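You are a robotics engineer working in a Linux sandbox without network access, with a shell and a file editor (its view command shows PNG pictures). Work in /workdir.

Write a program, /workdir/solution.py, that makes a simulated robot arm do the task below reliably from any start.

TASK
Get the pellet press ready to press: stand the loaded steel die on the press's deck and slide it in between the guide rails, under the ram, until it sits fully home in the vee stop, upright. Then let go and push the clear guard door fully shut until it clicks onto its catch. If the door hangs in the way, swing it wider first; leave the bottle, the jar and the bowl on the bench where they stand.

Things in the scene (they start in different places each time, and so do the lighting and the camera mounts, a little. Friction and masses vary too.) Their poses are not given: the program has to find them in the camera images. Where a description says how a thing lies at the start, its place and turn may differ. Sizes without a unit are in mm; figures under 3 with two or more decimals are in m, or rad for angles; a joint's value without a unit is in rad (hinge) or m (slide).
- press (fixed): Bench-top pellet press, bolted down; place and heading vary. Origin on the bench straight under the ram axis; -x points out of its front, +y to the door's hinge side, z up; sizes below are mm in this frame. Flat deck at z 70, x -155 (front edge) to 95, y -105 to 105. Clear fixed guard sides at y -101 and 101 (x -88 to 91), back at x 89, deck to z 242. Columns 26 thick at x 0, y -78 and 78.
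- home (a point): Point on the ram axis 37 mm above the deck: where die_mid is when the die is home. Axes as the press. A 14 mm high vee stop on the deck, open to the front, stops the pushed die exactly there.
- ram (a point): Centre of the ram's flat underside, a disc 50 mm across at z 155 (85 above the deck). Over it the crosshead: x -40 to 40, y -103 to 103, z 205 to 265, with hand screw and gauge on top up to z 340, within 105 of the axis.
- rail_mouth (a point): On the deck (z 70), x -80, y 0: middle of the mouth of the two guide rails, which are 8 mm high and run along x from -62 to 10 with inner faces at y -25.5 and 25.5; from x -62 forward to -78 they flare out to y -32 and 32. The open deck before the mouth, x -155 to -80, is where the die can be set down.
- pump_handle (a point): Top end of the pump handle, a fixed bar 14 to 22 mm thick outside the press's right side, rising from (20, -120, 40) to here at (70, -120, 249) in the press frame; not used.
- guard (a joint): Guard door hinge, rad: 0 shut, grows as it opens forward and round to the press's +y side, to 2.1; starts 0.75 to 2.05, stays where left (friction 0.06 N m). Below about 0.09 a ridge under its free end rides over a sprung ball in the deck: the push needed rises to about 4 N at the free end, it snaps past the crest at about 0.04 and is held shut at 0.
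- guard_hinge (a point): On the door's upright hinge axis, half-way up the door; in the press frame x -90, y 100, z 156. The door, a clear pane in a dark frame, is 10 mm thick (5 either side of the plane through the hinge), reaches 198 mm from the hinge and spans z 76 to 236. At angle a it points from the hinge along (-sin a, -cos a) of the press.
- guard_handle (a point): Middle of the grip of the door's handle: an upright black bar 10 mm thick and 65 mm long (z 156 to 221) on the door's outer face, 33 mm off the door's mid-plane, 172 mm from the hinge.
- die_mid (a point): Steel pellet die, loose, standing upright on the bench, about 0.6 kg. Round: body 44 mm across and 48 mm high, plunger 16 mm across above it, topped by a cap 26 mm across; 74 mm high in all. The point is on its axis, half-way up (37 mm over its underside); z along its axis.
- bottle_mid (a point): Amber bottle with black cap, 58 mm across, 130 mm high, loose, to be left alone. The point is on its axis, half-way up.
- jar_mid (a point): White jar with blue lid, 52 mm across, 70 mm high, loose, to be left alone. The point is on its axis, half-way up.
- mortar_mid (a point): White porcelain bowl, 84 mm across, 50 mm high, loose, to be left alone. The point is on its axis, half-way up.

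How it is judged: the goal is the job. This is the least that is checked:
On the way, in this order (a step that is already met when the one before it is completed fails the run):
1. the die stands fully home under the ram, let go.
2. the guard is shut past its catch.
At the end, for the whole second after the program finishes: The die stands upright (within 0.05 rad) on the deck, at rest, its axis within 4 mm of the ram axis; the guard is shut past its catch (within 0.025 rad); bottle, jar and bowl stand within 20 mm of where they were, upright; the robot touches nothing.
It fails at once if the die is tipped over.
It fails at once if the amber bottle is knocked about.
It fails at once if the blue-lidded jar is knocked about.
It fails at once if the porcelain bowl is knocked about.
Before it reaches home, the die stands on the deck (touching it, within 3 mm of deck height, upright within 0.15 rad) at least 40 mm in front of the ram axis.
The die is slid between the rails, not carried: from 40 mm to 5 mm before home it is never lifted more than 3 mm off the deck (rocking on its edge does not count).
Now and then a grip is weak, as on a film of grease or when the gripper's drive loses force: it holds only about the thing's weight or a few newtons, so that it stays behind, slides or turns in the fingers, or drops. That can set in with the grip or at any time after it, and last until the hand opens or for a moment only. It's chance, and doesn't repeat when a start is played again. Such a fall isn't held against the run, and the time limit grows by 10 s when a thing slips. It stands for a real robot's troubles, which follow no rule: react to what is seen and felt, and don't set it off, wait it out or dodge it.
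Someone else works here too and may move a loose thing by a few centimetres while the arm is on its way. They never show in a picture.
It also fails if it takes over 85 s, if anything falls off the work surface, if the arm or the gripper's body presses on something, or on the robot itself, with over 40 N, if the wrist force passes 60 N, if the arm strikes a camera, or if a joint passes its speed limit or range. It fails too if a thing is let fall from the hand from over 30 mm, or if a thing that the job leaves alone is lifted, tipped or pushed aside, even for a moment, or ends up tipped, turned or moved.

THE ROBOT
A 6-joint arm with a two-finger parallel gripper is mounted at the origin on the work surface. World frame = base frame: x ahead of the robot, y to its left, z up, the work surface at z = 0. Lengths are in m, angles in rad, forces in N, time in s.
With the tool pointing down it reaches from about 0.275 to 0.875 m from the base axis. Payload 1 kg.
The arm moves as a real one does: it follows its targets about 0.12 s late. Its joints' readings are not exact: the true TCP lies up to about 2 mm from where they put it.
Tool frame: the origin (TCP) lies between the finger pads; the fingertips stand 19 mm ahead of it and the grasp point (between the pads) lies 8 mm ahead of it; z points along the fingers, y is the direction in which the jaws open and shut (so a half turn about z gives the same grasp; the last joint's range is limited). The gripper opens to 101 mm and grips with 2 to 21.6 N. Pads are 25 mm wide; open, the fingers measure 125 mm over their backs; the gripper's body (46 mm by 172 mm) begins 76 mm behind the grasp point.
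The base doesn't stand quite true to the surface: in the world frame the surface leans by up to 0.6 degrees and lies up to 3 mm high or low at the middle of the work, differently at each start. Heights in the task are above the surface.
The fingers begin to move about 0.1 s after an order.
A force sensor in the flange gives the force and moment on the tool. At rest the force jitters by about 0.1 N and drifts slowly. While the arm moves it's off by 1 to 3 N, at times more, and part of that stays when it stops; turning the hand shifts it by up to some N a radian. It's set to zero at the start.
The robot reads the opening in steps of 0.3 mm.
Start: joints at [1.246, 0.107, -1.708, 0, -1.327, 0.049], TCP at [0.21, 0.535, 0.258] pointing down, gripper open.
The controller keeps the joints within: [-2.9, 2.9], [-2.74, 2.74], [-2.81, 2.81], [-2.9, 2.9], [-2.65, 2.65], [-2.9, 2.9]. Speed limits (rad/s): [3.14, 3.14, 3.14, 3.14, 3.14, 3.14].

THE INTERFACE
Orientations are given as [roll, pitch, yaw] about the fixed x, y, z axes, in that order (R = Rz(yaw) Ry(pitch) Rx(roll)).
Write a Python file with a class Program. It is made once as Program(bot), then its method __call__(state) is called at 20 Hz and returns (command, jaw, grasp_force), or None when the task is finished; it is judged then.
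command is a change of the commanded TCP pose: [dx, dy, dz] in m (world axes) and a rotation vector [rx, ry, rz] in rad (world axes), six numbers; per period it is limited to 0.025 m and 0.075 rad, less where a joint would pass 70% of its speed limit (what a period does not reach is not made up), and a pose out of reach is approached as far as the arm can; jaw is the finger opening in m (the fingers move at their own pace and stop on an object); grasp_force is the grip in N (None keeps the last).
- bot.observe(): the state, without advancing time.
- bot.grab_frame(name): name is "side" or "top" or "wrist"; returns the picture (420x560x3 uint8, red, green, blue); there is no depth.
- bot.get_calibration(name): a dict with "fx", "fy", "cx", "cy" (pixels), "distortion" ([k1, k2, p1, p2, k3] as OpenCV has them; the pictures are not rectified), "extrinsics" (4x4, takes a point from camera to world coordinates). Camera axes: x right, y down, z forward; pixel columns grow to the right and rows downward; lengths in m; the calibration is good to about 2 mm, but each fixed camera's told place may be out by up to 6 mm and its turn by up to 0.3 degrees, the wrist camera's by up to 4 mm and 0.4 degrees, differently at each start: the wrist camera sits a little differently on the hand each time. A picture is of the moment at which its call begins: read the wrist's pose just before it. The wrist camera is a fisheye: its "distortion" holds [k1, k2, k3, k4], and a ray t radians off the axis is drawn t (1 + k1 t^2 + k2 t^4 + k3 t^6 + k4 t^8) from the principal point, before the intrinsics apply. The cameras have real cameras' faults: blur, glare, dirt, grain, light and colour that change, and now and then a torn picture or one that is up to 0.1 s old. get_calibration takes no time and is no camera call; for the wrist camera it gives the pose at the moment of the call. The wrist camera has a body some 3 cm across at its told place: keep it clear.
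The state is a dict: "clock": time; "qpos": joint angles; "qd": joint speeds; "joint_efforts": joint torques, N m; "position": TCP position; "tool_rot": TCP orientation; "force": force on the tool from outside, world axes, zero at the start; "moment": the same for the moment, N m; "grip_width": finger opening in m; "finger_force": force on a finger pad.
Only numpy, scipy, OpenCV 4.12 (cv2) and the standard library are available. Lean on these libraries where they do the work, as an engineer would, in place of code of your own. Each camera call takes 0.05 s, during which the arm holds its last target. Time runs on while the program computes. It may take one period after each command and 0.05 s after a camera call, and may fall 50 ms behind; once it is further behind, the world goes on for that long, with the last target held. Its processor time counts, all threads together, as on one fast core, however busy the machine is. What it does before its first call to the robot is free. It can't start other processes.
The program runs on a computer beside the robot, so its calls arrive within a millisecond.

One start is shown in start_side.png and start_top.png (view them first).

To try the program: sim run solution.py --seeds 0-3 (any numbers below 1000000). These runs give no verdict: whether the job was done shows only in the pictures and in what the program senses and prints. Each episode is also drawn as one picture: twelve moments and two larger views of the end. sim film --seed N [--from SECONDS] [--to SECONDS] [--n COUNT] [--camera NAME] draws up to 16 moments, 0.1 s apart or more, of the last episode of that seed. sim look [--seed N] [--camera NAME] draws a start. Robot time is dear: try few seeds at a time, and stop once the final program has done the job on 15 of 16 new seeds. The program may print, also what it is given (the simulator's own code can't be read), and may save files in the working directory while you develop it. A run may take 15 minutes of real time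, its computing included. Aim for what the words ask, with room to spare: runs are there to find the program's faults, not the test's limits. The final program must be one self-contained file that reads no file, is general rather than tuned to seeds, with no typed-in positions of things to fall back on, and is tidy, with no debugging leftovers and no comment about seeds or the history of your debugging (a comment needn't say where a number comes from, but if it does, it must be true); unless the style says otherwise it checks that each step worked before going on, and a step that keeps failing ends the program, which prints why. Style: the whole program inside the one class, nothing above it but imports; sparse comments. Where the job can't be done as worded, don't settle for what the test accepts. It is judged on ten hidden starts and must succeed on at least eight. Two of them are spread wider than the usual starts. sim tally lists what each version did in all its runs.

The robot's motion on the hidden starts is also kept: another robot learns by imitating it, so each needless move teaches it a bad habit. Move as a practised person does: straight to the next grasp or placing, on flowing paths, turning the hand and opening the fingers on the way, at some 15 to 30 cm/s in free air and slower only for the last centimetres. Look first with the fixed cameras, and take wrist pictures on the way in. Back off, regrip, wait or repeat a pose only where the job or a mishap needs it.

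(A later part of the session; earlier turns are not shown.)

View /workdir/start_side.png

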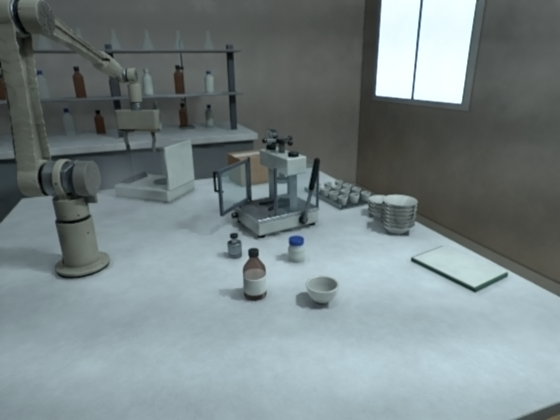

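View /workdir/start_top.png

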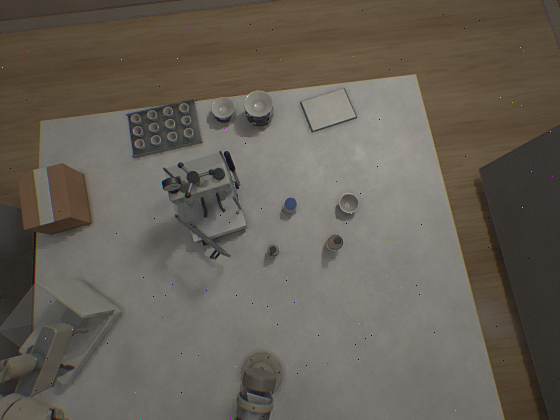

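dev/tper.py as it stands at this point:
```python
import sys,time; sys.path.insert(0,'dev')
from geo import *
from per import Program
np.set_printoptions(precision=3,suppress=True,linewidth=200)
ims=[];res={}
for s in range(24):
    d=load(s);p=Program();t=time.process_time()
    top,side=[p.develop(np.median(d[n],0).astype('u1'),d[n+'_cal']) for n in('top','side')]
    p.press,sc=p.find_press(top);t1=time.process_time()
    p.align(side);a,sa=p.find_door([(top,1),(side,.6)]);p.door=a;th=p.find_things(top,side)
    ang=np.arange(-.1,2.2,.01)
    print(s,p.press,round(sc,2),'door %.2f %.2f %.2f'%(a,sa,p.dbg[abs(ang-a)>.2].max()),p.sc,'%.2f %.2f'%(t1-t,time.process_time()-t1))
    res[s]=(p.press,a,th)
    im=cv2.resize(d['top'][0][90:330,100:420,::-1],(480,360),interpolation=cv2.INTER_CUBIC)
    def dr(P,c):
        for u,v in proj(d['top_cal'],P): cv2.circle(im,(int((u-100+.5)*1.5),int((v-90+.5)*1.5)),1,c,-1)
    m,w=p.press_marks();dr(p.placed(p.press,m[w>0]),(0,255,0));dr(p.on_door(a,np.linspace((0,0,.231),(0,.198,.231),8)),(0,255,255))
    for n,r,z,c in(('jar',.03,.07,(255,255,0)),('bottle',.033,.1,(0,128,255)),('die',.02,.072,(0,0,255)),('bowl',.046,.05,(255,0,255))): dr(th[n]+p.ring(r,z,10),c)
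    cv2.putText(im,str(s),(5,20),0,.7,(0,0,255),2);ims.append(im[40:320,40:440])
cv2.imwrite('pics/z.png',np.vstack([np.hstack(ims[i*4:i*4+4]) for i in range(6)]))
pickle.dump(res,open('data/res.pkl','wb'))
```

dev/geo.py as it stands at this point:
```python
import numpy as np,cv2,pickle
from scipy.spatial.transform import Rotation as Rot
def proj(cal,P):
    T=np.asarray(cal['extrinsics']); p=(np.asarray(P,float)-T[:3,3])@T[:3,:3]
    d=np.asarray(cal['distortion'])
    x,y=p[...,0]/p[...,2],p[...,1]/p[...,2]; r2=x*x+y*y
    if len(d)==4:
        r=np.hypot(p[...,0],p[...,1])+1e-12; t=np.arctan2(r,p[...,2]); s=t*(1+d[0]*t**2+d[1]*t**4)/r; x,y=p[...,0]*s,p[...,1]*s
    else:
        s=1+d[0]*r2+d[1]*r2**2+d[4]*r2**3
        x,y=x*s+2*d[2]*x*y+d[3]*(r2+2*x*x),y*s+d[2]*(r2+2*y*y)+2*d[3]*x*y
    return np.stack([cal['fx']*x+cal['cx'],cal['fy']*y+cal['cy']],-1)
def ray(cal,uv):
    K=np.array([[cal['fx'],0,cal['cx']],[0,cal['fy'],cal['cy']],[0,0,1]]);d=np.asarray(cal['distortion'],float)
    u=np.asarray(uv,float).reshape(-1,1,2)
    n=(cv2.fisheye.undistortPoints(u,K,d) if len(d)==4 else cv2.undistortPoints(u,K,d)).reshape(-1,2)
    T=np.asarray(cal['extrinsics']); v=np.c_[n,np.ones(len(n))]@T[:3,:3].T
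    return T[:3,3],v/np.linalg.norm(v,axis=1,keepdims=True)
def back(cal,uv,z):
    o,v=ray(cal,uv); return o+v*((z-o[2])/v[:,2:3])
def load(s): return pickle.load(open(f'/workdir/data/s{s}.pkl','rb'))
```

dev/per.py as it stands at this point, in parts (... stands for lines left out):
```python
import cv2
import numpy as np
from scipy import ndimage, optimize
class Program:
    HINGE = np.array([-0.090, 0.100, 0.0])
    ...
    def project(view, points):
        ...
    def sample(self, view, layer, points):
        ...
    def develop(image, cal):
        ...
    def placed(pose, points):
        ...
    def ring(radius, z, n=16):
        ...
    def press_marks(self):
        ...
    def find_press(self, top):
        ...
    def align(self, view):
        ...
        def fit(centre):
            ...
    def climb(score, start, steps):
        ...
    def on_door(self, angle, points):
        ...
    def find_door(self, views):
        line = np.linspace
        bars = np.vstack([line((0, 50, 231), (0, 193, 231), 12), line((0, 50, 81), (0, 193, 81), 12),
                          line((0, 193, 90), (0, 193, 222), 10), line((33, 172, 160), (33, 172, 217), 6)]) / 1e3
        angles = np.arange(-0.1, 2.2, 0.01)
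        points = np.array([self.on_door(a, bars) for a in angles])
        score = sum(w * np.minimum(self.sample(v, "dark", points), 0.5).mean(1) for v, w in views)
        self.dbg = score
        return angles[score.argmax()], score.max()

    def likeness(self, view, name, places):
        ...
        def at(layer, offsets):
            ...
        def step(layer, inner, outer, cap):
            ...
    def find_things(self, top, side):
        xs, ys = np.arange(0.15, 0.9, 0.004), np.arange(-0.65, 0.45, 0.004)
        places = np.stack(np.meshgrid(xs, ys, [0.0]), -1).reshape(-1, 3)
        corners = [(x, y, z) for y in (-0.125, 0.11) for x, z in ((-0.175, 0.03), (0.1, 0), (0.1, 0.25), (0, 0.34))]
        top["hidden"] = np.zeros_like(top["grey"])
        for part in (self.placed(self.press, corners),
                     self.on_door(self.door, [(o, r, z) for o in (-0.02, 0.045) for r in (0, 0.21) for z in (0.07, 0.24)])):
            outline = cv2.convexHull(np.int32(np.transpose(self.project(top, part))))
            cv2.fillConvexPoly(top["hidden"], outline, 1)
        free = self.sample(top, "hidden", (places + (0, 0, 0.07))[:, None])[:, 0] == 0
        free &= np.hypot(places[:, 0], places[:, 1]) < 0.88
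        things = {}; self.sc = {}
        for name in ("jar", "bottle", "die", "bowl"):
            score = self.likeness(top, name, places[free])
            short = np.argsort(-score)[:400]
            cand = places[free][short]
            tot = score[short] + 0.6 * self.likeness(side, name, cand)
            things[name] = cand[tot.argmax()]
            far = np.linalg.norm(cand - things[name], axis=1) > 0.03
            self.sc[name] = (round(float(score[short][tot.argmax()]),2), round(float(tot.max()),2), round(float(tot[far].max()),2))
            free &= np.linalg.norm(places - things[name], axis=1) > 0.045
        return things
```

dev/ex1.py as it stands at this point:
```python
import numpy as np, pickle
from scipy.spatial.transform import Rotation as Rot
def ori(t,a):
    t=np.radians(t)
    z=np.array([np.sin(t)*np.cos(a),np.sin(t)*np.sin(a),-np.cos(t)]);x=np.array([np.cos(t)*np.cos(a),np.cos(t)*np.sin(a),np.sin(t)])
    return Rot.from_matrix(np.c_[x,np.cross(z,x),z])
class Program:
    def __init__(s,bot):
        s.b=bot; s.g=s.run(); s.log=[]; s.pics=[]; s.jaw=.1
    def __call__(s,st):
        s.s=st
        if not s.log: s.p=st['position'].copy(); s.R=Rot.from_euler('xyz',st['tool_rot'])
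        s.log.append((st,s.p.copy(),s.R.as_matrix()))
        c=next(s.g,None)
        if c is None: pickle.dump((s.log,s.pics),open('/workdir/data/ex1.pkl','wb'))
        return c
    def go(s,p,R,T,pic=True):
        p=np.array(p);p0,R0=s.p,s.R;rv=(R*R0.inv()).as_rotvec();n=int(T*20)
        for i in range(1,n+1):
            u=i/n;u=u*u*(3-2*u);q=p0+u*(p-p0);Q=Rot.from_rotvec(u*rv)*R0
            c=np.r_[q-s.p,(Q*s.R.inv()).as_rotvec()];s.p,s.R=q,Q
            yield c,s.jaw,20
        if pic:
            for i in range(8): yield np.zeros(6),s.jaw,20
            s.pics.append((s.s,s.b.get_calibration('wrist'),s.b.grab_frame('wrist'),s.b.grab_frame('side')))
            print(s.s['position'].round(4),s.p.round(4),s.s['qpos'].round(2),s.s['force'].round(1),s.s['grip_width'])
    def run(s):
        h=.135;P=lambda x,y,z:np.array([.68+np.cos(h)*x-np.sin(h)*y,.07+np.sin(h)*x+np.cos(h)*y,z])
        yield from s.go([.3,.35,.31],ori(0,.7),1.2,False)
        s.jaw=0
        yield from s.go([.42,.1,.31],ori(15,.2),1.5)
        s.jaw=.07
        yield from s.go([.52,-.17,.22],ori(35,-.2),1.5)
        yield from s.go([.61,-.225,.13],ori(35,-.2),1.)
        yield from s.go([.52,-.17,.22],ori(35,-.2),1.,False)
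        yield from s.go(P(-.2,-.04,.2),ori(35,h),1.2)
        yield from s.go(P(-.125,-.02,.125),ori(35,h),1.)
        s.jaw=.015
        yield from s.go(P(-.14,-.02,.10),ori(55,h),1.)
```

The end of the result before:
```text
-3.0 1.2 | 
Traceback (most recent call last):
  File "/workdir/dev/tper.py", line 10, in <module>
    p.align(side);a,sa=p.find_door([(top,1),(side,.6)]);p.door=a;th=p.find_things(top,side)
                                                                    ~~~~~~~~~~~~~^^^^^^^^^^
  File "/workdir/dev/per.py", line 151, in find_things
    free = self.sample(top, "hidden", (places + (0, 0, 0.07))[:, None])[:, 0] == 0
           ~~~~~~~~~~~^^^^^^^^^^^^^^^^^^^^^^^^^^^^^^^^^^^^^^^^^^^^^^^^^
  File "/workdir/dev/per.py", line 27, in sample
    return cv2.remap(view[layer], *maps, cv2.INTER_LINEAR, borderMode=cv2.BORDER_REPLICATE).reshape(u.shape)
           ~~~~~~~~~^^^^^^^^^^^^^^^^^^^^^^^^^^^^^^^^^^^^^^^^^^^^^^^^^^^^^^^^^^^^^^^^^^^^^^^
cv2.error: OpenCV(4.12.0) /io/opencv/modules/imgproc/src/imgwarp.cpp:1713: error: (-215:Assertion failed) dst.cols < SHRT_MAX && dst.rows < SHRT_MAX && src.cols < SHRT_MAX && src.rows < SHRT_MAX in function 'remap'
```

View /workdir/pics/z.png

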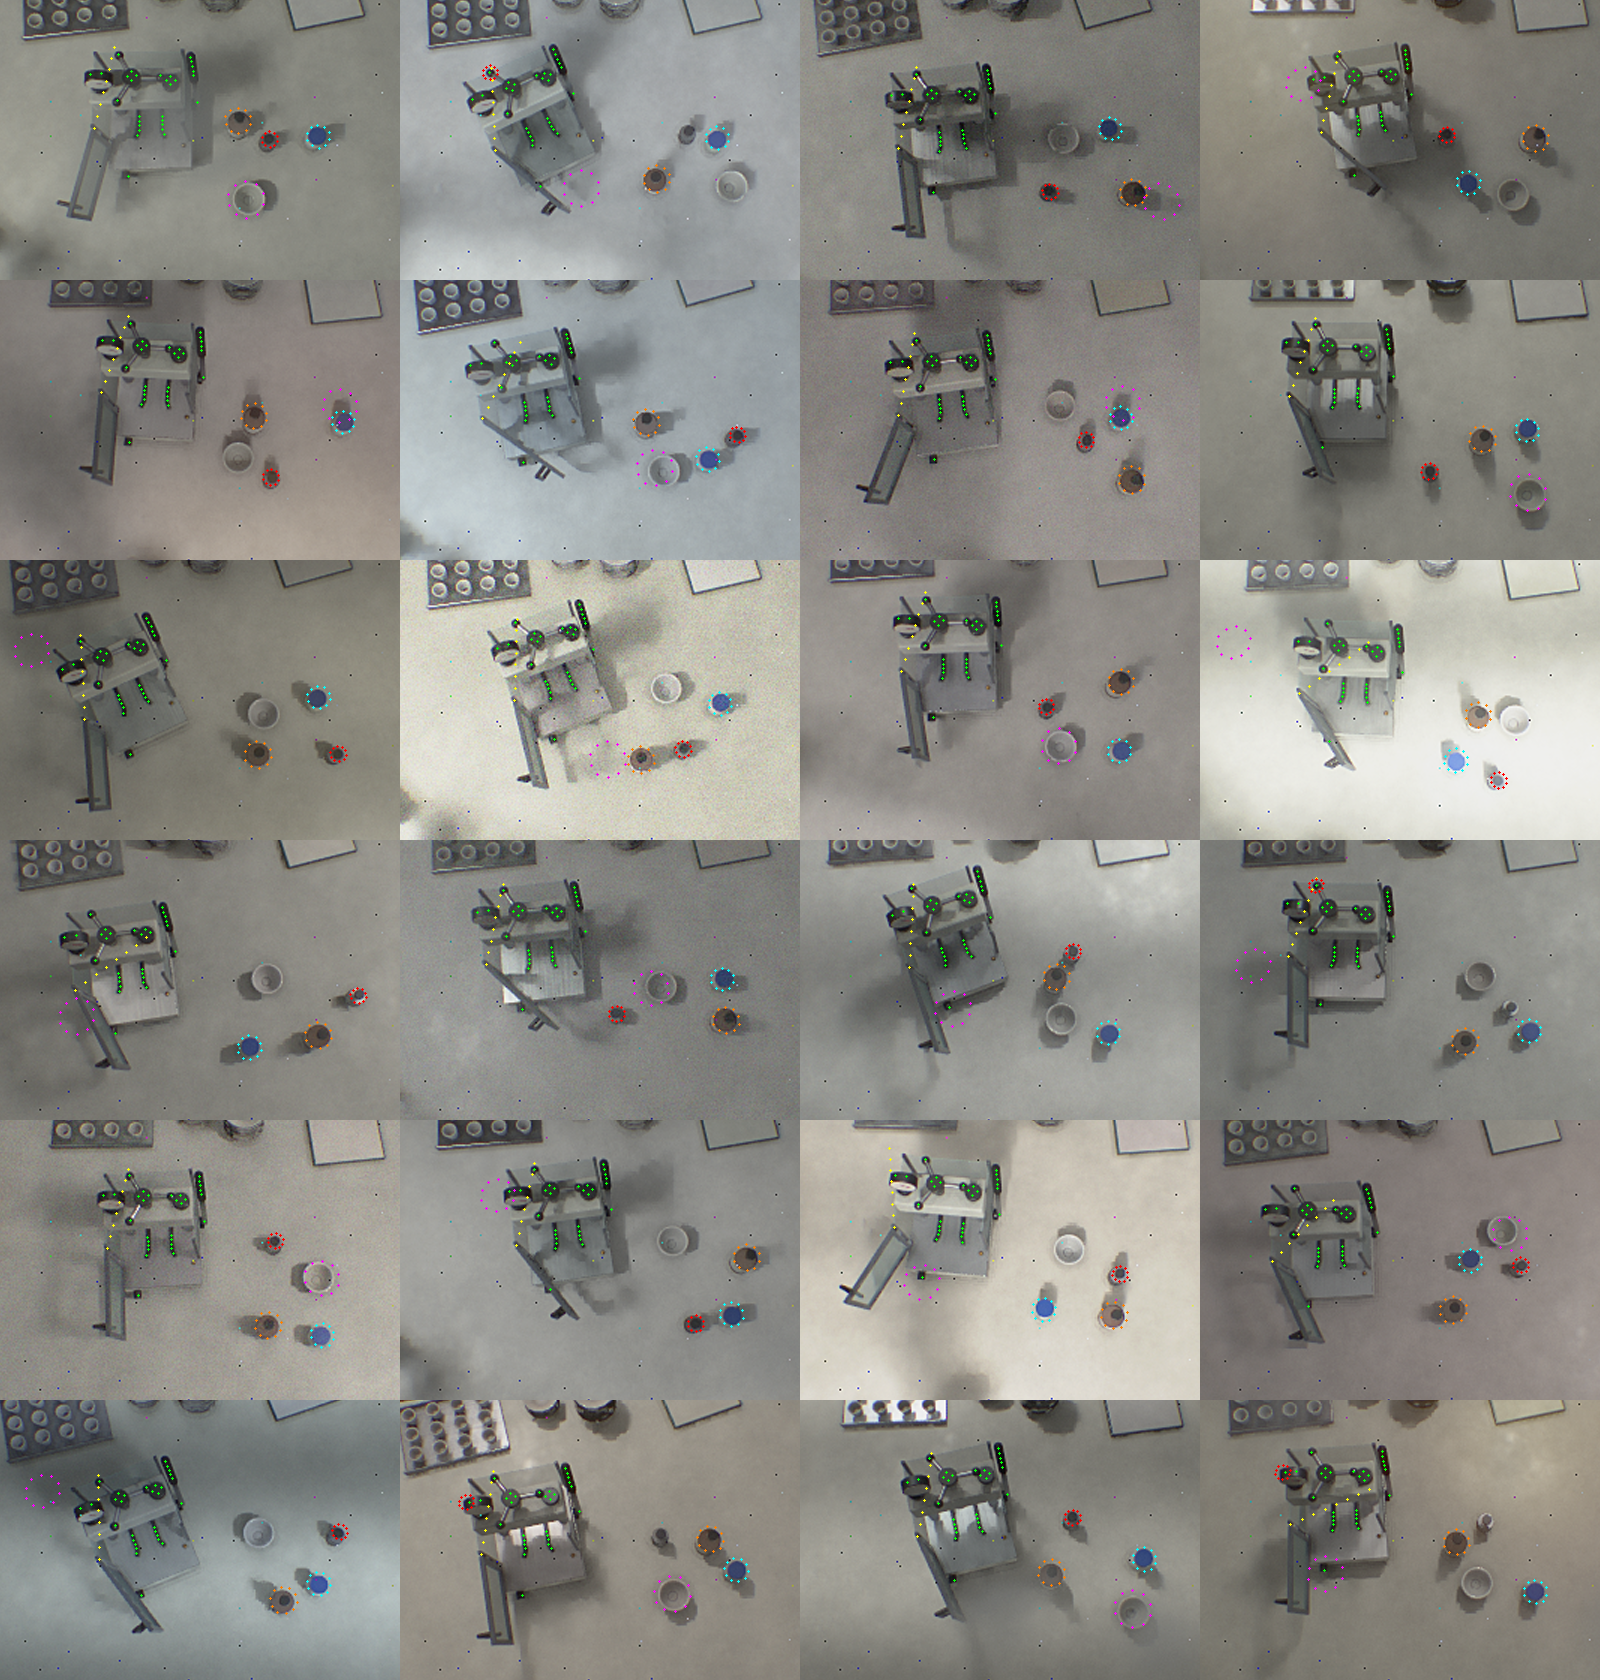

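```bash
cd /workdir; python3 - <<'E'
s=open('dev/per.py').read()
s=s.replace('''        places = np.stack(np.meshgrid(xs, ys, [0.0]), -1).reshape(-1, 3)
''','''        places = np.stack(np.meshgrid(xs, ys, [0.0]), -1)[:, :, 0]
''')
a=s.index('        top["hidden"] ='); b=s.index('        things = {}')
s=s[:a]+'''        top["busy"] = cv2.blur(np.abs(top["grey"] - cv2.blur(top["grey"], (7, 7))), (25, 25))
        for part in (self.placed(self.press, corners),
                     self.on_door(self.door, [(o, r, z) for o in (-0.02, 0.045) for r in (0, 0.21) for z in (0.07, 0.24)])):
            cv2.fillConvexPoly(top["busy"], cv2.convexHull(np.int32(np.transpose(self.project(top, part)))), 0)
        busy = self.sample(top, "busy", places + (0, 0, 0.06)) * (np.linalg.norm(places, axis=-1) < 0.88)
        places = places[busy > np.quantile(busy, 0.75)]
        free = np.ones(len(places), bool)
'''+s[b:]
open('dev/per.py','w').write(s)
E
python3 dev/tper.py
```

View /workdir/pics/z.png

```text
-3.0 1.2 | 0 [0.694 0.061 0.    0.006] 0.46 door 1.82 0.41 0.24 {'jar': (1.0, 1.6, 0.61), 'bottle': (0.62, 1.2, 0.58), 'die': (0.89, 1.44, 0.64), 'bowl': (0.72, 1.26, 0.8)} 0.15 0.21
1.9 3.8 | 1 [0.676 0.126 0.    0.426] 0.62 door 1.16 0.64 0.24 {'jar': (1.0, 1.55, 0.42), 'bottle': (0.93, 1.43, 0.33), 'die': (0.82, 1.36, 0.59), 'bowl': (0.64, 0.91, 0.32)} 0.14 0.24
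-2.2 0.5 | 2 [0.672 0.064 0.    0.031] 0.7 door 1.52 0.70 0.35 {'jar': (1.0, 1.43, 0.3), 'bottle': (0.76, 1.0, 0.47), 'die': (0.84, 1.32, 0.83), 'bowl': (0.74, 1.18, 0.39)} 0.13 0.21
-0.5 3.4 | 3 [0.654 0.055 0.    0.274] 0.63 door 0.88 0.46 0.31 {'jar': (1.0, 1.6, 0.56), 'bottle': (0.76, 1.04, 0.46), 'die': (0.87, 1.39, 0.83), 'bowl': (0.7, 1.14, 0.34)} 0.14 0.20
-0.3 1.0 | 4 [0.698 0.079 0.    0.033] 0.79 door 1.55 0.53 0.28 {'jar': (1.0, 1.6, 0.21), 'bottle': (0.95, 1.45, 0.43), 'die': (0.87, 1.4, 0.81), 'bowl': (0.72, 0.78, 0.64)} 0.13 0.24
-2.1 0.2 | 5 [0.694 0.102 0.    0.099] 0.67 door 0.81 0.71 0.28 {'jar': (0.96, 1.49, 0.27), 'bottle': (0.82, 1.22, 0.55), 'die': (0.96, 1.47, 0.69), 'bowl': (0.64, 0.81, 0.8)} 0.13 0.24
-0.4 -0.2 | 6 [0.681 0.067 0.    0.16 ] 0.78 door 2.00 0.59 0.27 {'jar': (1.0, 1.6, 0.31), 'bottle': (0.77, 1.26, 0.43), 'die': (0.96, 1.54, 0.88), 'bowl': (0.11, 0.71, 0.67)} 0.14 0.21
-2.4 0.4 | 7 [0.681 0.111 0.    0.115] 0.66 door 1.16 0.46 0.28 {'jar': (0.98, 1.56, 0.35), 'bottle': (0.79, 1.1, 0.52), 'die': (0.92, 1.47, 0.7), 'bowl': (0.63, 1.0, 0.31)} 0.14 0.24
-1.0 2.9 | 8 [0.671 0.118 0.    0.358] 0.78 door 1.89 0.51 0.27 {'jar': (1.0, 1.59, 0.3), 'bottle': (0.94, 1.39, 0.51), 'die': (0.89, 1.44, 0.92), 'bowl': (0.75, 0.74, 0.35)} 0.13 0.21
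-5.1 2.5 | 9 [0.705 0.065 0.    0.351] 0.73 door 1.69 0.74 0.33 {'jar': (1.0, 1.59, 0.4), 'bottle': (0.85, 1.45, 0.41), 'die': (0.95, 1.46, 0.82), 'bowl': (0.86, 1.37, 0.87)} 0.13 0.20
-2.4 -0.2 | 10 [0.704 0.055 0.    0.058] 0.7 door 1.42 0.65 0.32 {'jar': (1.0, 1.55, 0.31), 'bottle': (0.82, 1.16, 0.42), 'die': (0.95, 1.41, 0.87), 'bowl': (0.81, 0.83, 0.28)} 0.13 0.25
1.9 0.5 | 11 [0.65  0.081 0.    0.037] 0.57 door 0.96 0.64 0.23 {'jar': (1.0, 1.58, 0.42), 'bottle': (0.82, 1.29, 0.52), 'die': (0.73, 1.26, 0.65), 'bowl': (0.57, 0.63, 0.25)} 0.13 0.20
-3.3 1.2 | 12 [0.664 0.121 0.    0.097] 0.77 door 1.22 0.59 0.26 {'jar': (1.0, 1.58, 0.42), 'bottle': (0.89, 1.36, 0.32), 'die': (0.76, 1.31, 0.71), 'bowl': (0.77, 0.82, 0.37)} 0.13 0.20
-1.9 1.5 | 13 [0.701 0.11  0.    0.113] 0.58 door 0.86 0.70 0.31 {'jar': (0.98, 1.54, 0.3), 'bottle': (0.8, 1.11, 0.37), 'die': (0.74, 1.19, 0.63), 'bowl': (0.73, 1.33, 0.85)} 0.14 0.20
-0.5 3.1 | 14 [0.688 0.077 0.    0.4  ] 0.64 door 1.60 0.54 0.37 {'jar': (1.0, 1.58, 0.38), 'bottle': (0.72, 1.32, 0.45), 'die': (0.73, 1.29, 1.11), 'bowl': (0.28, 0.88, 0.78)} 0.13 0.23
-0.5 3.0 | 15 [0.684 0.109 0.    0.024] 0.69 door 1.49 0.48 0.31 {'jar': (1.0, 1.55, 0.25), 'bottle': (0.75, 1.1, 0.39), 'die': (0.71, 1.27, 0.97), 'bowl': (0.18, 0.78, 0.73)} 0.13 0.24
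-1.0 0.3 | 16 [0.679 0.072 0.    0.166] 0.7 door 1.58 0.49 0.26 {'jar': (0.98, 1.54, 0.3), 'bottle': (0.94, 1.28, 0.48), 'die': (0.9, 1.42, 0.92), 'bowl': (0.66, 0.61, 0.31)} 0.13 0.23
-0.7 1.3 | 17 [0.689 0.057 0.    0.156] 0.73 door 1.03 0.79 0.28 {'jar': (1.0, 1.51, 0.23), 'bottle': (0.83, 1.04, 0.5), 'die': (0.99, 1.51, 0.94), 'bowl': (0.26, 0.86, 0.85)} 0.13 0.19
-1.3 -1.1 | 18 [0.673 0.099 0.    0.03 ] 0.75 door 1.99 0.61 0.22 {'jar': (1.0, 1.58, 0.46), 'bottle': (0.72, 1.15, 0.48), 'die': (0.92, 1.44, 0.71), 'bowl': (0.75, 0.84, 0.74)} 0.11 0.18
-0.5 0.5 | 19 [0.673 0.121 0.    0.036] 0.7 door 1.15 0.54 0.27 {'jar': (1.0, 1.52, 0.24), 'bottle': (0.73, 1.13, 0.41), 'die': (0.71, 1.23, 0.61), 'bowl': (0.82, 1.3, 0.74)} 0.11 0.20
-1.2 2.2 | 20 [0.665 0.075 0.    0.249] 0.71 door 1.30 0.65 0.27 {'jar': (1.0, 1.6, 0.61), 'bottle': (0.88, 1.37, 0.47), 'die': (0.9, 1.45, 0.89), 'bowl': (0.21, 0.76, 0.73)} 0.10 0.17
-2.1 3.8 | 21 [0.7   0.096 0.    0.044] 0.65 door 1.59 0.62 0.30 {'jar': (1.0, 1.6, 0.41), 'bottle': (0.78, 1.11, 0.39), 'die': (0.88, 1.24, 0.67), 'bowl': (0.71, 1.27, 0.84)} 0.11 0.20
-1.7 1.3 | 22 [0.669 0.055 0.    0.305] 0.69 door 1.36 0.55 0.32 {'jar': (1.0, 1.6, 0.44), 'bottle': (0.46, 1.0, 0.36), 'die': (0.89, 1.44, 0.88), 'bowl': (0.56, 0.62, 0.35)} 0.11 0.19
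-3.7 1.4 | 23 [0.687 0.089 0.    0.068] 0.7 door 1.61 0.44 0.34 {'jar': (1.0, 1.6, 0.58), 'bottle': (0.84, 1.35, 0.62), 'die': (0.51, 1.06, 0.96), 'bowl': (0.89, 1.01, 0.47)} 0.11 0.19
```

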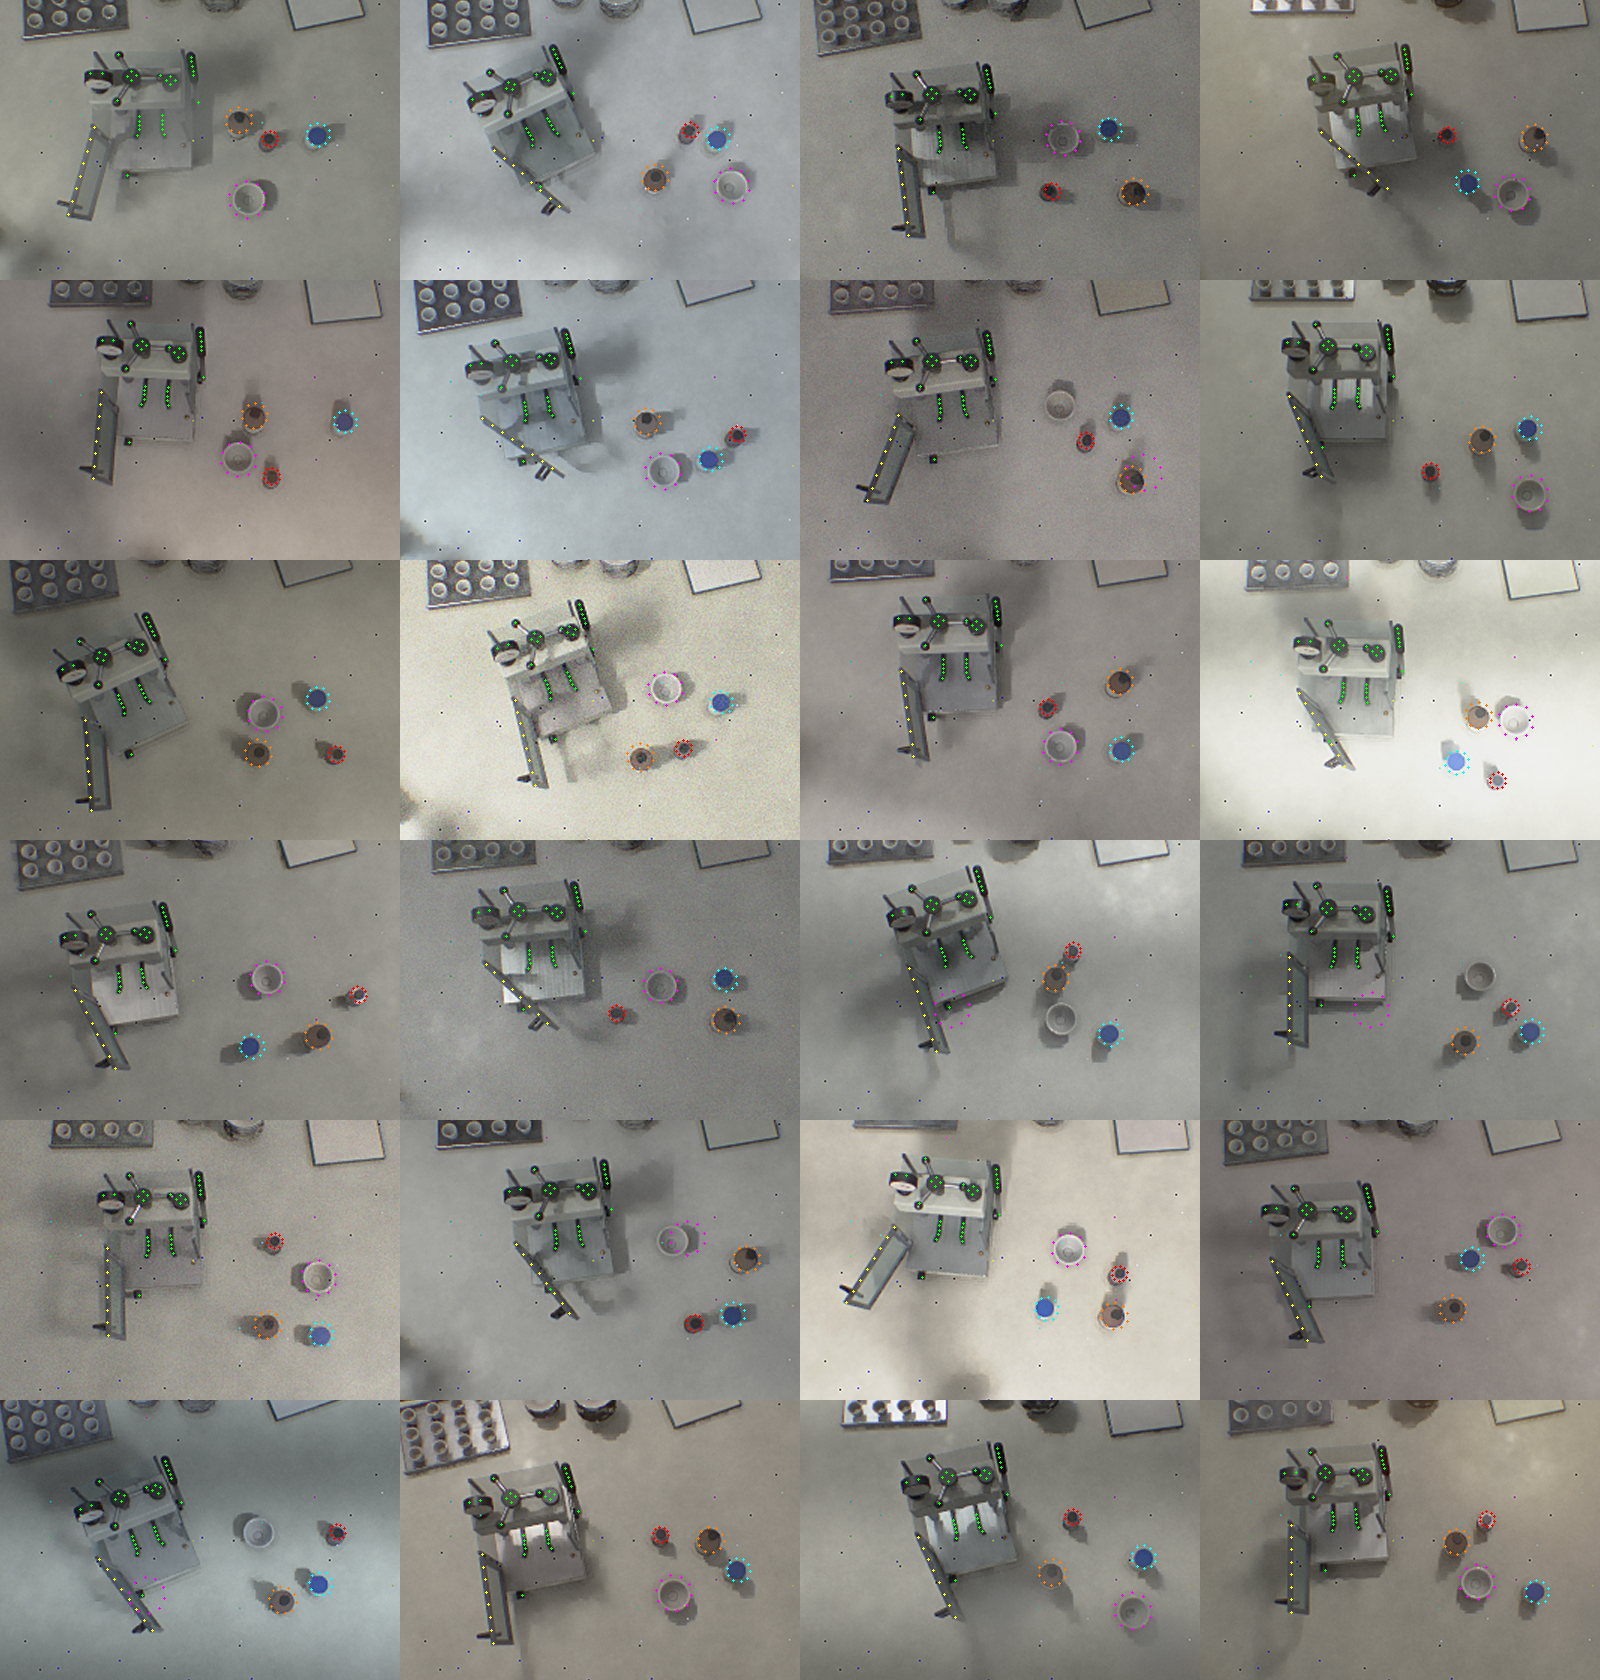

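```bash
cd /workdir; python3 - <<'E'
s=open('dev/per.py').read()
s=s.replace('("jar", "bottle", "die", "bowl")','("jar", "bottle", "bowl", "die")')
s=s.replace('0.6 * self.likeness(side, name, cand)','(name != "bowl") * 0.6 * self.likeness(side, name, cand)')
s=s.replace("axis=1) > 0.045","axis=1) > dict(jar=.026,bottle=.029,bowl=.042,die=.022)[name]+.028")
s=s.replace("round(float(tot[far].max()),2))","round(float(tot[far].max()),2), cand[far][tot[far].argmax()][:2] if name=='die' else 0)")
s=s.replace('np.minimum(self.sample(v, "dark", points), 0.5)','self.sample(v, "dark", points)')
open('dev/per.py','w').write(s)
E
python3 dev/tper.py | sed "s/'jar.*'bowl'/bowl/"
cat > dev/ik.py <<'E'
import sys; sys.path.insert(0,'dev')
from geo import *
from ex1 import ori
from scipy.optimize import least_squares
np.set_printoptions(precision=2,suppress=True,linewidth=200)
def fk(q):
    E=lambda a,v:Rot.from_euler(a,v).as_matrix()
    r1=E('z',q[0]);r2=r1@E('y',q[1]);r3=r2@E('y',-q[2]);r4=r3@E('z',q[3]);R=r4@E('y',-q[4])@E('z',q[5]+np.pi)
    return r1@[0,.0127,.2654]+r2[:,2]*.4095+r3[:,2]*.5468-r4[:,1]*.0409+R[:,2]*.2831,R
def ik(p,R,q):
    def f(q):
        a,b=fk(q);return np.r_[a-p,.3*Rot.from_matrix(b@R.T).as_rotvec()]
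    r=least_squares(f,q,method='lm');return r.x,np.linalg.svd(r.jac)[1][-1]
if __name__=='__main__':
  for px,py in((.63,.05),(.68,.09),(.73,.14)):
    for h in(-.1,0.05,.15,.25,.45):
        q=np.array([0.1,-.1,-2.3,0,-.4,0]);o=[]
        for x,t in((-.11,30),(-.15,32),(-.13,36),(-.1,40),(-.07,44),(-.042,44),(-.042,46),(-.042,48)):
            q,s=ik(np.array([px+x*np.cos(h),py+x*np.sin(h),.1]),ori(t,h).as_matrix(),q);o.append('%5.2f %5.2f'%(q[3],q[4]))
        print(px,py,'%5.2f'%h,' | '.join(o))
E
python3 dev/ik.py
```

```text
-3.0 1.2 | 0 [0.694 0.061 0.    0.006] 0.46 door 1.82 0.44 0.28 {bowl: (0.72, 0.72, 0.33, 0), 'die': (0.92, 1.4, 0.67, array([0.514, 0.122]))} 0.14 0.20
1.9 3.8 | 1 [0.676 0.126 0.    0.426] 0.62 door 1.15 0.73 0.28 {bowl: (0.64, 0.64, 0.3, 0), 'die': (0.82, 1.36, 0.59, array([0.858, 0.062]))} 0.12 0.19
-2.2 0.5 | 2 [0.672 0.064 0.    0.031] 0.7 door 1.52 0.79 0.36 {bowl: (0.74, 0.74, 0.32, 0), 'die': (0.96, 1.49, 0.89, array([0.498, 0.006]))} 0.10 0.14
-0.5 3.4 | 3 [0.654 0.055 0.    0.274] 0.63 door 0.86 0.60 0.39 {bowl: (0.7, 0.7, 0.29, 0), 'die': (0.89, 1.35, 0.83, array([ 0.818, -0.034]))} 0.10 0.18
-0.3 1.0 | 4 [0.698 0.079 0.    0.033] 0.79 door 1.55 0.57 0.30 {bowl: (0.72, 0.72, 0.29, 0), 'die': (0.87, 1.4, 0.81, array([0.514, 0.134]))} 0.10 0.17
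-2.1 0.2 | 5 [0.694 0.102 0.    0.099] 0.67 door 0.81 0.81 0.31 {bowl: (0.64, 0.64, 0.32, 0), 'die': (0.96, 1.56, 0.61, array([ 0.518, -0.454]))} 0.09 0.14
-0.4 -0.2 | 6 [0.681 0.067 0.    0.16 ] 0.78 door 2.00 0.61 0.29 {bowl: (0.67, 0.67, 0.3, 0), 'die': (0.96, 1.54, 0.88, array([0.494, 0.102]))} 0.11 0.16
-2.4 0.4 | 7 [0.681 0.111 0.    0.115] 0.66 door 1.15 0.53 0.30 {bowl: (0.63, 0.63, 0.31, 0), 'die': (0.92, 1.47, 0.7, array([ 0.522, -0.39 ]))} 0.11 0.17
-1.0 2.9 | 8 [0.671 0.118 0.    0.358] 0.78 door 1.89 0.54 0.30 {bowl: (0.75, 0.75, 0.29, 0), 'die': (0.89, 1.44, 0.92, array([0.482, 0.114]))} 0.11 0.17
-5.1 2.5 | 9 [0.705 0.065 0.    0.351] 0.73 door 1.69 0.85 0.40 {bowl: (0.86, 0.86, 0.35, 0), 'die': (0.93, 1.51, 1.01, array([0.514, 0.07 ]))} 0.12 0.17
-2.4 -0.2 | 10 [0.704 0.055 0.    0.058] 0.7 door 1.41 0.73 0.38 {bowl: (0.81, 0.81, 0.31, 0), 'die': (0.95, 1.41, 0.87, array([0.522, 0.106]))} 0.10 0.16
1.9 0.5 | 11 [0.65  0.081 0.    0.037] 0.57 door 0.95 0.72 0.25 {bowl: (0.57, 0.57, 0.31, 0), 'die': (0.73, 1.26, 0.65, array([ 0.478, -0.154]))} 0.09 0.16
-3.3 1.2 | 12 [0.664 0.121 0.    0.097] 0.77 door 1.22 0.66 0.28 {bowl: (0.77, 0.77, 0.27, 0), 'die': (0.76, 1.31, 0.71, array([ 0.522, -0.418]))} 0.11 0.16
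-1.9 1.5 | 13 [0.701 0.11  0.    0.113] 0.58 door 0.86 0.83 0.35 {bowl: (0.73, 0.73, 0.32, 0), 'die': (0.74, 1.33, 0.55, array([ 0.578, -0.43 ]))} 0.10 0.15
-0.5 3.1 | 14 [0.688 0.077 0.    0.4  ] 0.64 door 1.58 0.62 0.39 {bowl: (0.86, 0.86, 0.32, 0), 'die': (0.74, 1.34, 0.94, array([0.874, 0.006]))} 0.10 0.18
-0.5 3.0 | 15 [0.684 0.109 0.    0.024] 0.69 door 1.48 0.52 0.32 {bowl: (0.67, 0.67, 0.31, 0), 'die': (0.71, 1.27, 0.97, array([0.506, 0.094]))} 0.10 0.15
-1.0 0.3 | 16 [0.679 0.072 0.    0.166] 0.7 door 1.58 0.53 0.26 {bowl: (0.67, 0.67, 0.37, 0), 'die': (0.9, 1.5, 0.81, array([ 0.774, -0.038]))} 0.11 0.17
-0.7 1.3 | 17 [0.689 0.057 0.    0.156] 0.73 door 1.02 0.95 0.30 {bowl: (0.71, 0.71, 0.32, 0), 'die': (0.99, 1.52, 0.94, array([ 0.782, -0.054]))} 0.10 0.15
-1.3 -1.1 | 18 [0.673 0.099 0.    0.03 ] 0.75 door 1.98 0.66 0.22 {bowl: (0.75, 0.75, 0.3, 0), 'die': (0.92, 1.44, 0.58, array([0.49 , 0.154]))} 0.10 0.17
-0.5 0.5 | 19 [0.673 0.121 0.    0.036] 0.7 door 1.15 0.61 0.28 {bowl: (0.82, 0.82, 0.28, 0), 'die': (0.72, 1.32, 0.67, array([ 0.582, -0.338]))} 0.12 0.19
-1.2 2.2 | 20 [0.665 0.075 0.    0.249] 0.71 door 1.29 0.75 0.28 {bowl: (0.75, 0.75, 0.32, 0), 'die': (0.9, 1.45, 0.76, array([ 0.83 , -0.018]))} 0.10 0.19
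-2.1 3.8 | 21 [0.7   0.096 0.    0.044] 0.65 door 1.58 0.70 0.37 {bowl: (0.71, 0.71, 0.37, 0), 'die': (0.88, 1.24, 0.67, array([0.522, 0.158]))} 0.11 0.18
-1.7 1.3 | 22 [0.669 0.055 0.    0.305] 0.69 door 1.34 0.65 0.38 {bowl: (0.56, 0.56, 0.32, 0), 'die': (0.89, 1.44, 0.88, array([ 0.846, -0.03 ]))} 0.11 0.18
-3.7 1.4 | 23 [0.687 0.089 0.    0.068] 0.7 door 1.61 0.47 0.35 {bowl: (0.89, 0.89, 0.41, 0), 'die': (0.51, 1.06, 0.96, array([ 0.706, -0.034]))} 0.10 0.18
0.63 0.05 -0.10 -0.42 -0.44 | -0.52 -0.43 | -0.71 -0.35 | -1.02 -0.26 | -1.53 -0.19 | -1.57 -0.18 | -1.88 -0.17 | -2.15 -0.18
0.63 0.05  0.05 -0.15 -0.41 | -0.20 -0.39 | -0.29 -0.28 | -0.50 -0.16 | -1.72 -0.00 | -1.74 -0.00 | -2.23 -0.00 | -4.51  0.00
0.63 0.05  0.15  0.05 -0.41 |  0.07 -0.40 |  0.10 -0.29 |  0.17 -0.19 |  0.39 -0.10 |  0.38 -0.09 |  0.73 -0.08 |  1.26 -0.09
0.63 0.05  0.25  0.25 -0.45 |  0.31 -0.44 |  0.42 -0.36 |  0.61 -0.28 |  0.92 -0.23 |  0.91 -0.21 |  1.13 -0.21 |  1.36 -0.22
0.63 0.05  0.45  0.50 -0.56 |  0.59 -0.58 |  0.74 -0.53 |  0.90 -0.49 |  1.10 -0.46 |  1.09 -0.43 |  1.20 -0.44 |  1.31 -0.45
0.68 0.09 -0.10 -0.48 -0.45 | -0.60 -0.43 | -0.80 -0.36 | -1.09 -0.29 | -1.50 -0.24 | -1.48 -0.23 | -1.72 -0.23 | -1.93 -0.24
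0.68 0.09  0.05 -0.25 -0.40 | -0.32 -0.36 | -0.47 -0.27 | -0.78 -0.16 | -1.77 -0.06 | -1.70 -0.06 | -2.71 -0.02 | -3.06 -0.05
0.68 0.09  0.15 -0.05 -0.40 | -0.06 -0.36 | -0.09 -0.26 | -0.16 -0.15 | -0.81 -0.01 | -0.56 -0.03 | -0.19 -0.00 |  0.69  0.00
0.68 0.09  0.25  0.15 -0.42 |  0.20 -0.39 |  0.28 -0.30 |  0.43 -0.22 |  0.74 -0.16 |  0.70 -0.15 |  0.97 -0.14 |  1.29 -0.15
0.68 0.09  0.45  0.44 -0.52 |  0.54 -0.51 |  0.68 -0.46 |  0.86 -0.41 |  1.07 -0.38 |  1.05 -0.37 |  1.18 -0.37 |  1.31 -0.38
0.73 0.14 -0.10 -0.52 -0.48 | -0.64 -0.45 | -0.84 -0.39 | -1.09 -0.34 | -1.39 -0.30 | -1.36 -0.29 | -1.55 -0.29 | -1.73 -0.29
0.73 0.14  0.05 -0.32 -0.42 | -0.43 -0.37 | -0.61 -0.29 | -0.92 -0.20 | -1.50 -0.14 | -1.41 -0.14 | -1.84 -0.12 | -2.21 -0.13
0.73 0.14  0.15 -0.15 -0.40 | -0.20 -0.35 | -0.30 -0.25 | -0.51 -0.15 | -1.63 -0.02 | -1.22 -0.04 | -2.52  0.01 | -3.62 -0.01
0.73 0.14  0.25  0.04 -0.41 |  0.06 -0.36 |  0.08 -0.27 |  0.14 -0.18 |  0.28 -0.10 |  0.24 -0.10 |  0.44 -0.07 |  0.90 -0.06
0.73 0.14  0.45  0.36 -0.49 |  0.45 -0.46 |  0.59 -0.40 |  0.76 -0.35 |  0.99 -0.31 |  0.94 -0.31 |  1.10 -0.30 |  1.26 -0.30
```

```bash
cd /workdir; cat > dev/ex2.py <<'E'
import sys
exec(open('/workdir/dev/ex1.py').read().split('    def run(s)')[0].replace('ex1.pkl','ex2.pkl')+'''
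    def run(s):
        np.set_printoptions(precision=4,suppress=True)
        for i in range(20):
            if i%4==0: print(s.s['clock'],s.s['position'],s.s['qpos'])
            yield np.zeros(6),0,20
        s.jaw=0
        yield from s.go([.28,.3,.28],ori(10,.7),1.2,False)
        yield from s.go([.36,-.02,.2],ori(25,0),1.5,False)
        yield from s.go([.38,-.05,.045],ori(30,0),1.)
        f0=s.s['force'][2]
        for i in range(60):
            if s.s['force'][2]>f0+12: break
            s.p=s.p-[0,0,.001]
            yield np.array([0,0,-.001,0,0,0]),0,20
            if i>10: print(s.p[2].round(4),s.s['position'][2].round(4),s.s['force'].round(1))
        for i in range(8):
            yield np.zeros(6),0,20
            print(s.p[2].round(4),s.s['position'][2].round(4),s.s['force'].round(1))
''')
E
python3 - <<'E'
src=open('/workdir/dev/ex2.py').read()
ns={}
code=src.replace('import sys\nexec(','out=(')
exec(code,ns);open('/workdir/dev/ex2.py','w').write(ns['out'])
E
sim run dev/ex2.py --seeds 1
```

```text
seed 1: ran (8.8 s)
  peaks (forces smoothed over 0.04 s; joint_speed as a share of its limit): {'wrist_N': 50.4, 'joint_speed': 0.31}
  printed:
    0.0 [0.2073 0.5296 0.2444] [ 1.246   0.1163 -1.722   0.0026 -1.3273  0.049 ]
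    0.2 [0.2073 0.5298 0.2447] [ 1.2461  0.1161 -1.7217  0.0026 -1.3273  0.049 ]
    0.4 [0.2072 0.5298 0.2446] [ 1.2462  0.1161 -1.7217  0.0027 -1.3272  0.049 ]
    0.6 [0.2072 0.5296 0.2443] [ 1.2461  0.1164 -1.7221  0.0028 -1.3273  0.049 ]
    0.8 [0.2071 0.5294 0.244 ] [ 1.2461  0.1166 -1.7224  0.0028 -1.3274  0.049 ]
    [ 0.3827 -0.0441  0.0582] [ 0.38  -0.05   0.045] [-0.07 -0.53 -2.72  0.08 -0.41 -0.14] [-6.7  0.4 -2.3] 0.000326
    0.033 0.0484 [-6.6 -0.2 -1.7]
    0.032 0.0474 [-6.8 -0.1 -1.8]
    0.031 0.0464 [-6.9  0.1 -1.8]
    0.03 0.0455 [-7.2  0.1 -2.1]
    0.029 0.0444 [-7.6 -0.6 -1.6]
    0.028 0.0434 [-6.6 -0.1 -1.6]
    0.027 0.0424 [-6.9  0.1 -1.5]
    0.026 0.0414 [-6.8  0.  -1.8]
    0.025 0.0404 [-7.   0.3 -1.6]
    0.024 0.0394 [-6.9  0.3 -1.4]
    0.023 0.0384 [-6.8 -0.1 -2. ]
    0.022 0.0374 [-7.1 -0.3 -2.2]
    0.021 0.0364 [-7.   0.1 -1.5]
    0.02 0.0354 [-6.7 -0.1 -1.9]
    0.019 0.0344 [-6.6 -0.4 -1.9]
    0.018 0.0334 [-6.5  0.3 -1.7]
    0.017 0.0324 [-6.4  0.1 -2. ]
    0.016 0.0314 [-6.6 -0.1 -1.8]
    0.015 0.0304 [-7.1 -0.6 -1.6]
    0.014 0.0294 [-6.5  0.  -1.6]
    0.013 0.0284 [-6.8  0.1 -2.4]
    0.012 0.0274 [-6.6  0.2 -1.9]
    0.011 0.0264 [-6.7 -0.1 -2. ]
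    0.01 0.0253 [-6.8  0.2 -1.8]
    0.009 0.0243 [-7.3  0.1 -0.7]
    0.008 0.0241 [-12.5  -0.2   6.6]
    0.007 0.0238 [-21.4   0.6  19.4]
    0.007 0.0236 [-29.3   1.2  30.5]
    0.007 0.0235 [-34.4   1.   36.5]
    0.007 0.0235 [-36.2   1.2  38.4]
    0.007 0.0235 [-36.5   1.2  38.4]
    0.007 0.0235 [-36.6   1.   38.7]
    0.007 0.0234 [-36.3   1.4  38.8]
    0.007 0.0234 [-36.3   1.3  38.8]
    0.007 0.0234 [-36.6   1.6  39.1]
seed 1 drawn, picture: /workdir/pics/film_28_1.png
1 run
```

```bash
cd /workdir; python3 - <<'E'
import sys; sys.path.insert(0,'dev')
from geo import *
from ik import *
np.set_printoptions(precision=4,suppress=True,linewidth=200)
l,p=pickle.load(open('data/ex2.pkl','rb'))
p0,R0=fk(np.array([1.246, 0.107, -1.708, 0, -1.327, 0.049]));print(p0)
off=p0-l[0][1];dR=l[0][2].T@R0
for i in range(0,112,3):
    j=max(i-2,0);c=.5*(l[j][1]+l[max(j-1,0)][1])+off
    print(round(l[i][0]['clock'],2),l[i][0]['position']-c,Rot.from_matrix(Rot.from_euler('xyz',l[i][0]['tool_rot']).as_matrix()@(l[j][2]@dR).T).as_rotvec(),l[i][0]['force'].round(1))
for s in range(24): print(s,load(s)['state']['qpos']-[1.246, 0.107, -1.708, 0, -1.327, 0.049],load(s)['state']['joint_efforts'][1:3])
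E
```

```text
[0.21   0.5352 0.2573]
0.0 [-0.0027 -0.0056 -0.0128] [-0.0215  0.0099 -0.0007] [0. 0. 0.]
0.15 [-0.0027 -0.0055 -0.0127] [-0.0213  0.0098 -0.0006] [-0.1  0.3  0.1]
0.3 [-0.0029 -0.0059 -0.0136] [-0.023   0.0106 -0.0007] [-0.3  0.1 -0.5]
0.45 [-0.0028 -0.0055 -0.0128] [-0.0214  0.01   -0.0005] [-0.2  0.3  0.3]
0.6 [-0.0028 -0.0056 -0.013 ] [-0.0217  0.0101 -0.0006] [-0.  0. -0.]
0.75 [-0.0029 -0.0058 -0.0134] [-0.0226  0.0105 -0.0006] [-0.2  0.4 -0.9]
0.9 [-0.0028 -0.0055 -0.0128] [-0.0214  0.01   -0.0005] [-0.1  0.2 -0.1]
1.05 [-0.0028 -0.0057 -0.0131] [-0.022   0.0102 -0.0006] [-0.2 -0.  -0. ]
1.2 [-0.0021 -0.0054 -0.0108] [-0.0178  0.0085  0.0002] [-0.6  1.  -1.1]
1.35 [-0.0003 -0.0036 -0.0034] [-0.0074  0.0043  0.0042] [-0.5  0.5  0.4]
1.5 [-0.0003 -0.0046 -0.0028] [-0.0087  0.0057  0.0072] [-0.9 -0.2 -0.9]
1.65 [-0.0002 -0.0046 -0.0014] [-0.0075  0.0055  0.0093] [-1.9  1.1 -0.7]
1.8 [-0.0005 -0.0046 -0.0009] [-0.0069  0.0056  0.0101] [-2.4 -0.   0.7]
1.95 [-0.001  -0.0041 -0.0006] [-0.0058  0.0051  0.0096] [-0.9 -0.5 -1.1]
2.1 [-0.0014 -0.0032 -0.0005] [-0.0044  0.0041  0.0075] [-2.3 -1.3 -0.4]
2.25 [-0.0017 -0.0016 -0.0005] [-0.0028  0.0024  0.0041] [-1.9 -1.6 -0.9]
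2.4 [-0.0003 -0.0014 -0.0005] [0.0008 0.0006 0.0004] [-2.8 -0.6  0.1]
2.55 [ 0.0002 -0.0023 -0.0008] [-0.0006  0.002   0.0041] [-3.  -0.2 -1.1]
2.7 [ 0.0003 -0.0028 -0.0006] [-0.0007  0.0031  0.0076] [-3.5 -1.4  0.1]
2.85 [ 0.0002 -0.0031 -0.0004] [-0.0005  0.0037  0.0103] [-3.3 -1.  -0.6]
3.0 [ 0.0001 -0.003  -0.0002] [-0.0001  0.0039  0.0114] [-5.8 -1.2 -1. ]
3.15 [ 0.0001 -0.0029 -0.0002] [-0.0009  0.0035  0.0119] [-4.6 -0.9 -0.4]
3.3 [-0.0002 -0.0025 -0.0002] [-0.0012  0.0036  0.0109] [-5.9 -0.5 -1.8]
3.45 [-0.0007 -0.002  -0.0003] [-0.0017  0.004   0.0087] [-6.2 -0.2 -0.8]
3.6 [-0.0013 -0.0013 -0.0001] [-0.0019  0.0037  0.0057] [-6.3 -0.8 -2.9]
3.75 [-0.0018 -0.0004  0.    ] [-0.0019  0.003   0.002 ] [-5.6 -0.4 -2.1]
3.9 [ 0.0007 -0.      0.0008] [-0.0003 -0.0052  0.0005] [-7.2  0.2 -0.6]
4.05 [ 0.0006  0.0002 -0.001 ] [ 0.     -0.0016  0.0015] [-6.7  0.7 -1.1]
4.2 [ 0.0007  0.0002 -0.0014] [-0.0001 -0.      0.0019] [-6.8 -0.6 -1.3]
4.35 [ 0.0003  0.0003 -0.0019] [-0.0001  0.0024  0.002 ] [-6.3 -0.2 -1. ]
4.5 [-0.0003  0.0005 -0.0018] [0.0001 0.0046 0.002 ] [-6.5  0.4 -1. ]
4.65 [-0.0012  0.0006 -0.0015] [0.0003 0.007  0.0016] [-6. -1. -2.]
4.8 [-0.0019  0.0007 -0.001 ] [0.0003 0.0078 0.0009] [-6.6  0.2 -2.1]
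4.95 [0.0005 0.0004 0.0008] [-0.0005 -0.0008  0.0011] [-6.5 -0.4 -1.6]
5.1 [0.     0.0003 0.0003] [-0.0001  0.      0.0007] [-6.7  0.4 -2.3]
5.35 [0.0011 0.0001 0.0011] [-0.0003 -0.0033  0.0003] [-6.7 -0.3 -1.8]
5.5 [0.0003 0.0001 0.0005] [ 0.     -0.0011  0.    ] [-6.8 -0.5 -2. ]
5.65 [0.0003 0.0001 0.0004] [-0.0001 -0.0011  0.    ] [-6.8 -0.1 -2.2]
0 [-0.0001 -0.0005 -0.0139  0.0026 -0.0002  0.    ] [-17.0907  13.5897]
1 [ 0.      0.0093 -0.014   0.0026 -0.0003  0.    ] [-16.3723  13.6256]
2 [-0.0001  0.0093  0.0005  0.0025 -0.0006  0.    ] [-16.5812  14.2764]
3 [-0.0002  0.0093  0.0005  0.0024 -0.0006  0.    ] [-16.5816  14.2815]
4 [-0.     -0.0005 -0.0139  0.0026 -0.0003  0.    ] [-16.9778  13.6323]
5 [-0.0001  0.0094 -0.0139  0.0026 -0.0002  0.    ] [-16.6348  13.5333]
6 [ 0.     -0.0005 -0.0139  0.0026 -0.0003  0.    ] [-17.0333  13.6192]
7 [-0.0001 -0.0005 -0.0139  0.0025 -0.0002  0.    ] [-17.1948  13.5531]
8 [-0.      0.0093 -0.014   0.0026  0.0003  0.    ] [-16.4409  13.582 ]
9 [-0.      0.0092  0.0005  0.0026 -0.0007  0.    ] [-16.3571  14.35  ]
10 [-0.      0.0093  0.0005  0.0026 -0.0001  0.    ] [-16.5024  14.2943]
11 [-0.0001 -0.0002  0.0002  0.0025 -0.0001  0.    ] [-17.3403  14.6193]
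12 [-0.0002 -0.0002  0.0002  0.0025 -0.0007  0.    ] [-17.3325  14.6383]
13 [-0.      0.0092  0.0005  0.0026 -0.0006  0.    ] [-16.4821  14.3152]
14 [-0.0001  0.0092  0.0005  0.0024 -0.0007  0.    ] [-16.4429  14.3328]
15 [-0.0001 -0.0005 -0.0139  0.0026  0.0003  0.    ] [-17.1786  13.5489]
16 [-0.0001 -0.0002  0.0002  0.0026 -0.0007  0.    ] [-17.2846  14.6699]
17 [-0.0001 -0.0002  0.0002  0.0026  0.      0.    ] [-17.4931  14.5913]
18 [-0.0002  0.0093  0.0005  0.0024 -0.0006  0.    ] [-16.5376  14.3097]
19 [-0.0001  0.0094 -0.0139  0.0025 -0.0002  0.    ] [-16.5644  13.5597]
20 [-0.0002 -0.0002  0.0002  0.0025 -0.0007  0.    ] [-17.333   14.6505]
21 [ 0.      0.0092  0.0005  0.0026 -0.0002  0.    ] [-16.3273  14.3415]
22 [-0.     -0.0005 -0.0139  0.0026 -0.0003  0.    ] [-16.9845  13.6341]
23 [-0.0001 -0.0005 -0.0139  0.0025  0.0002  0.    ] [-16.9951  13.6232]
```

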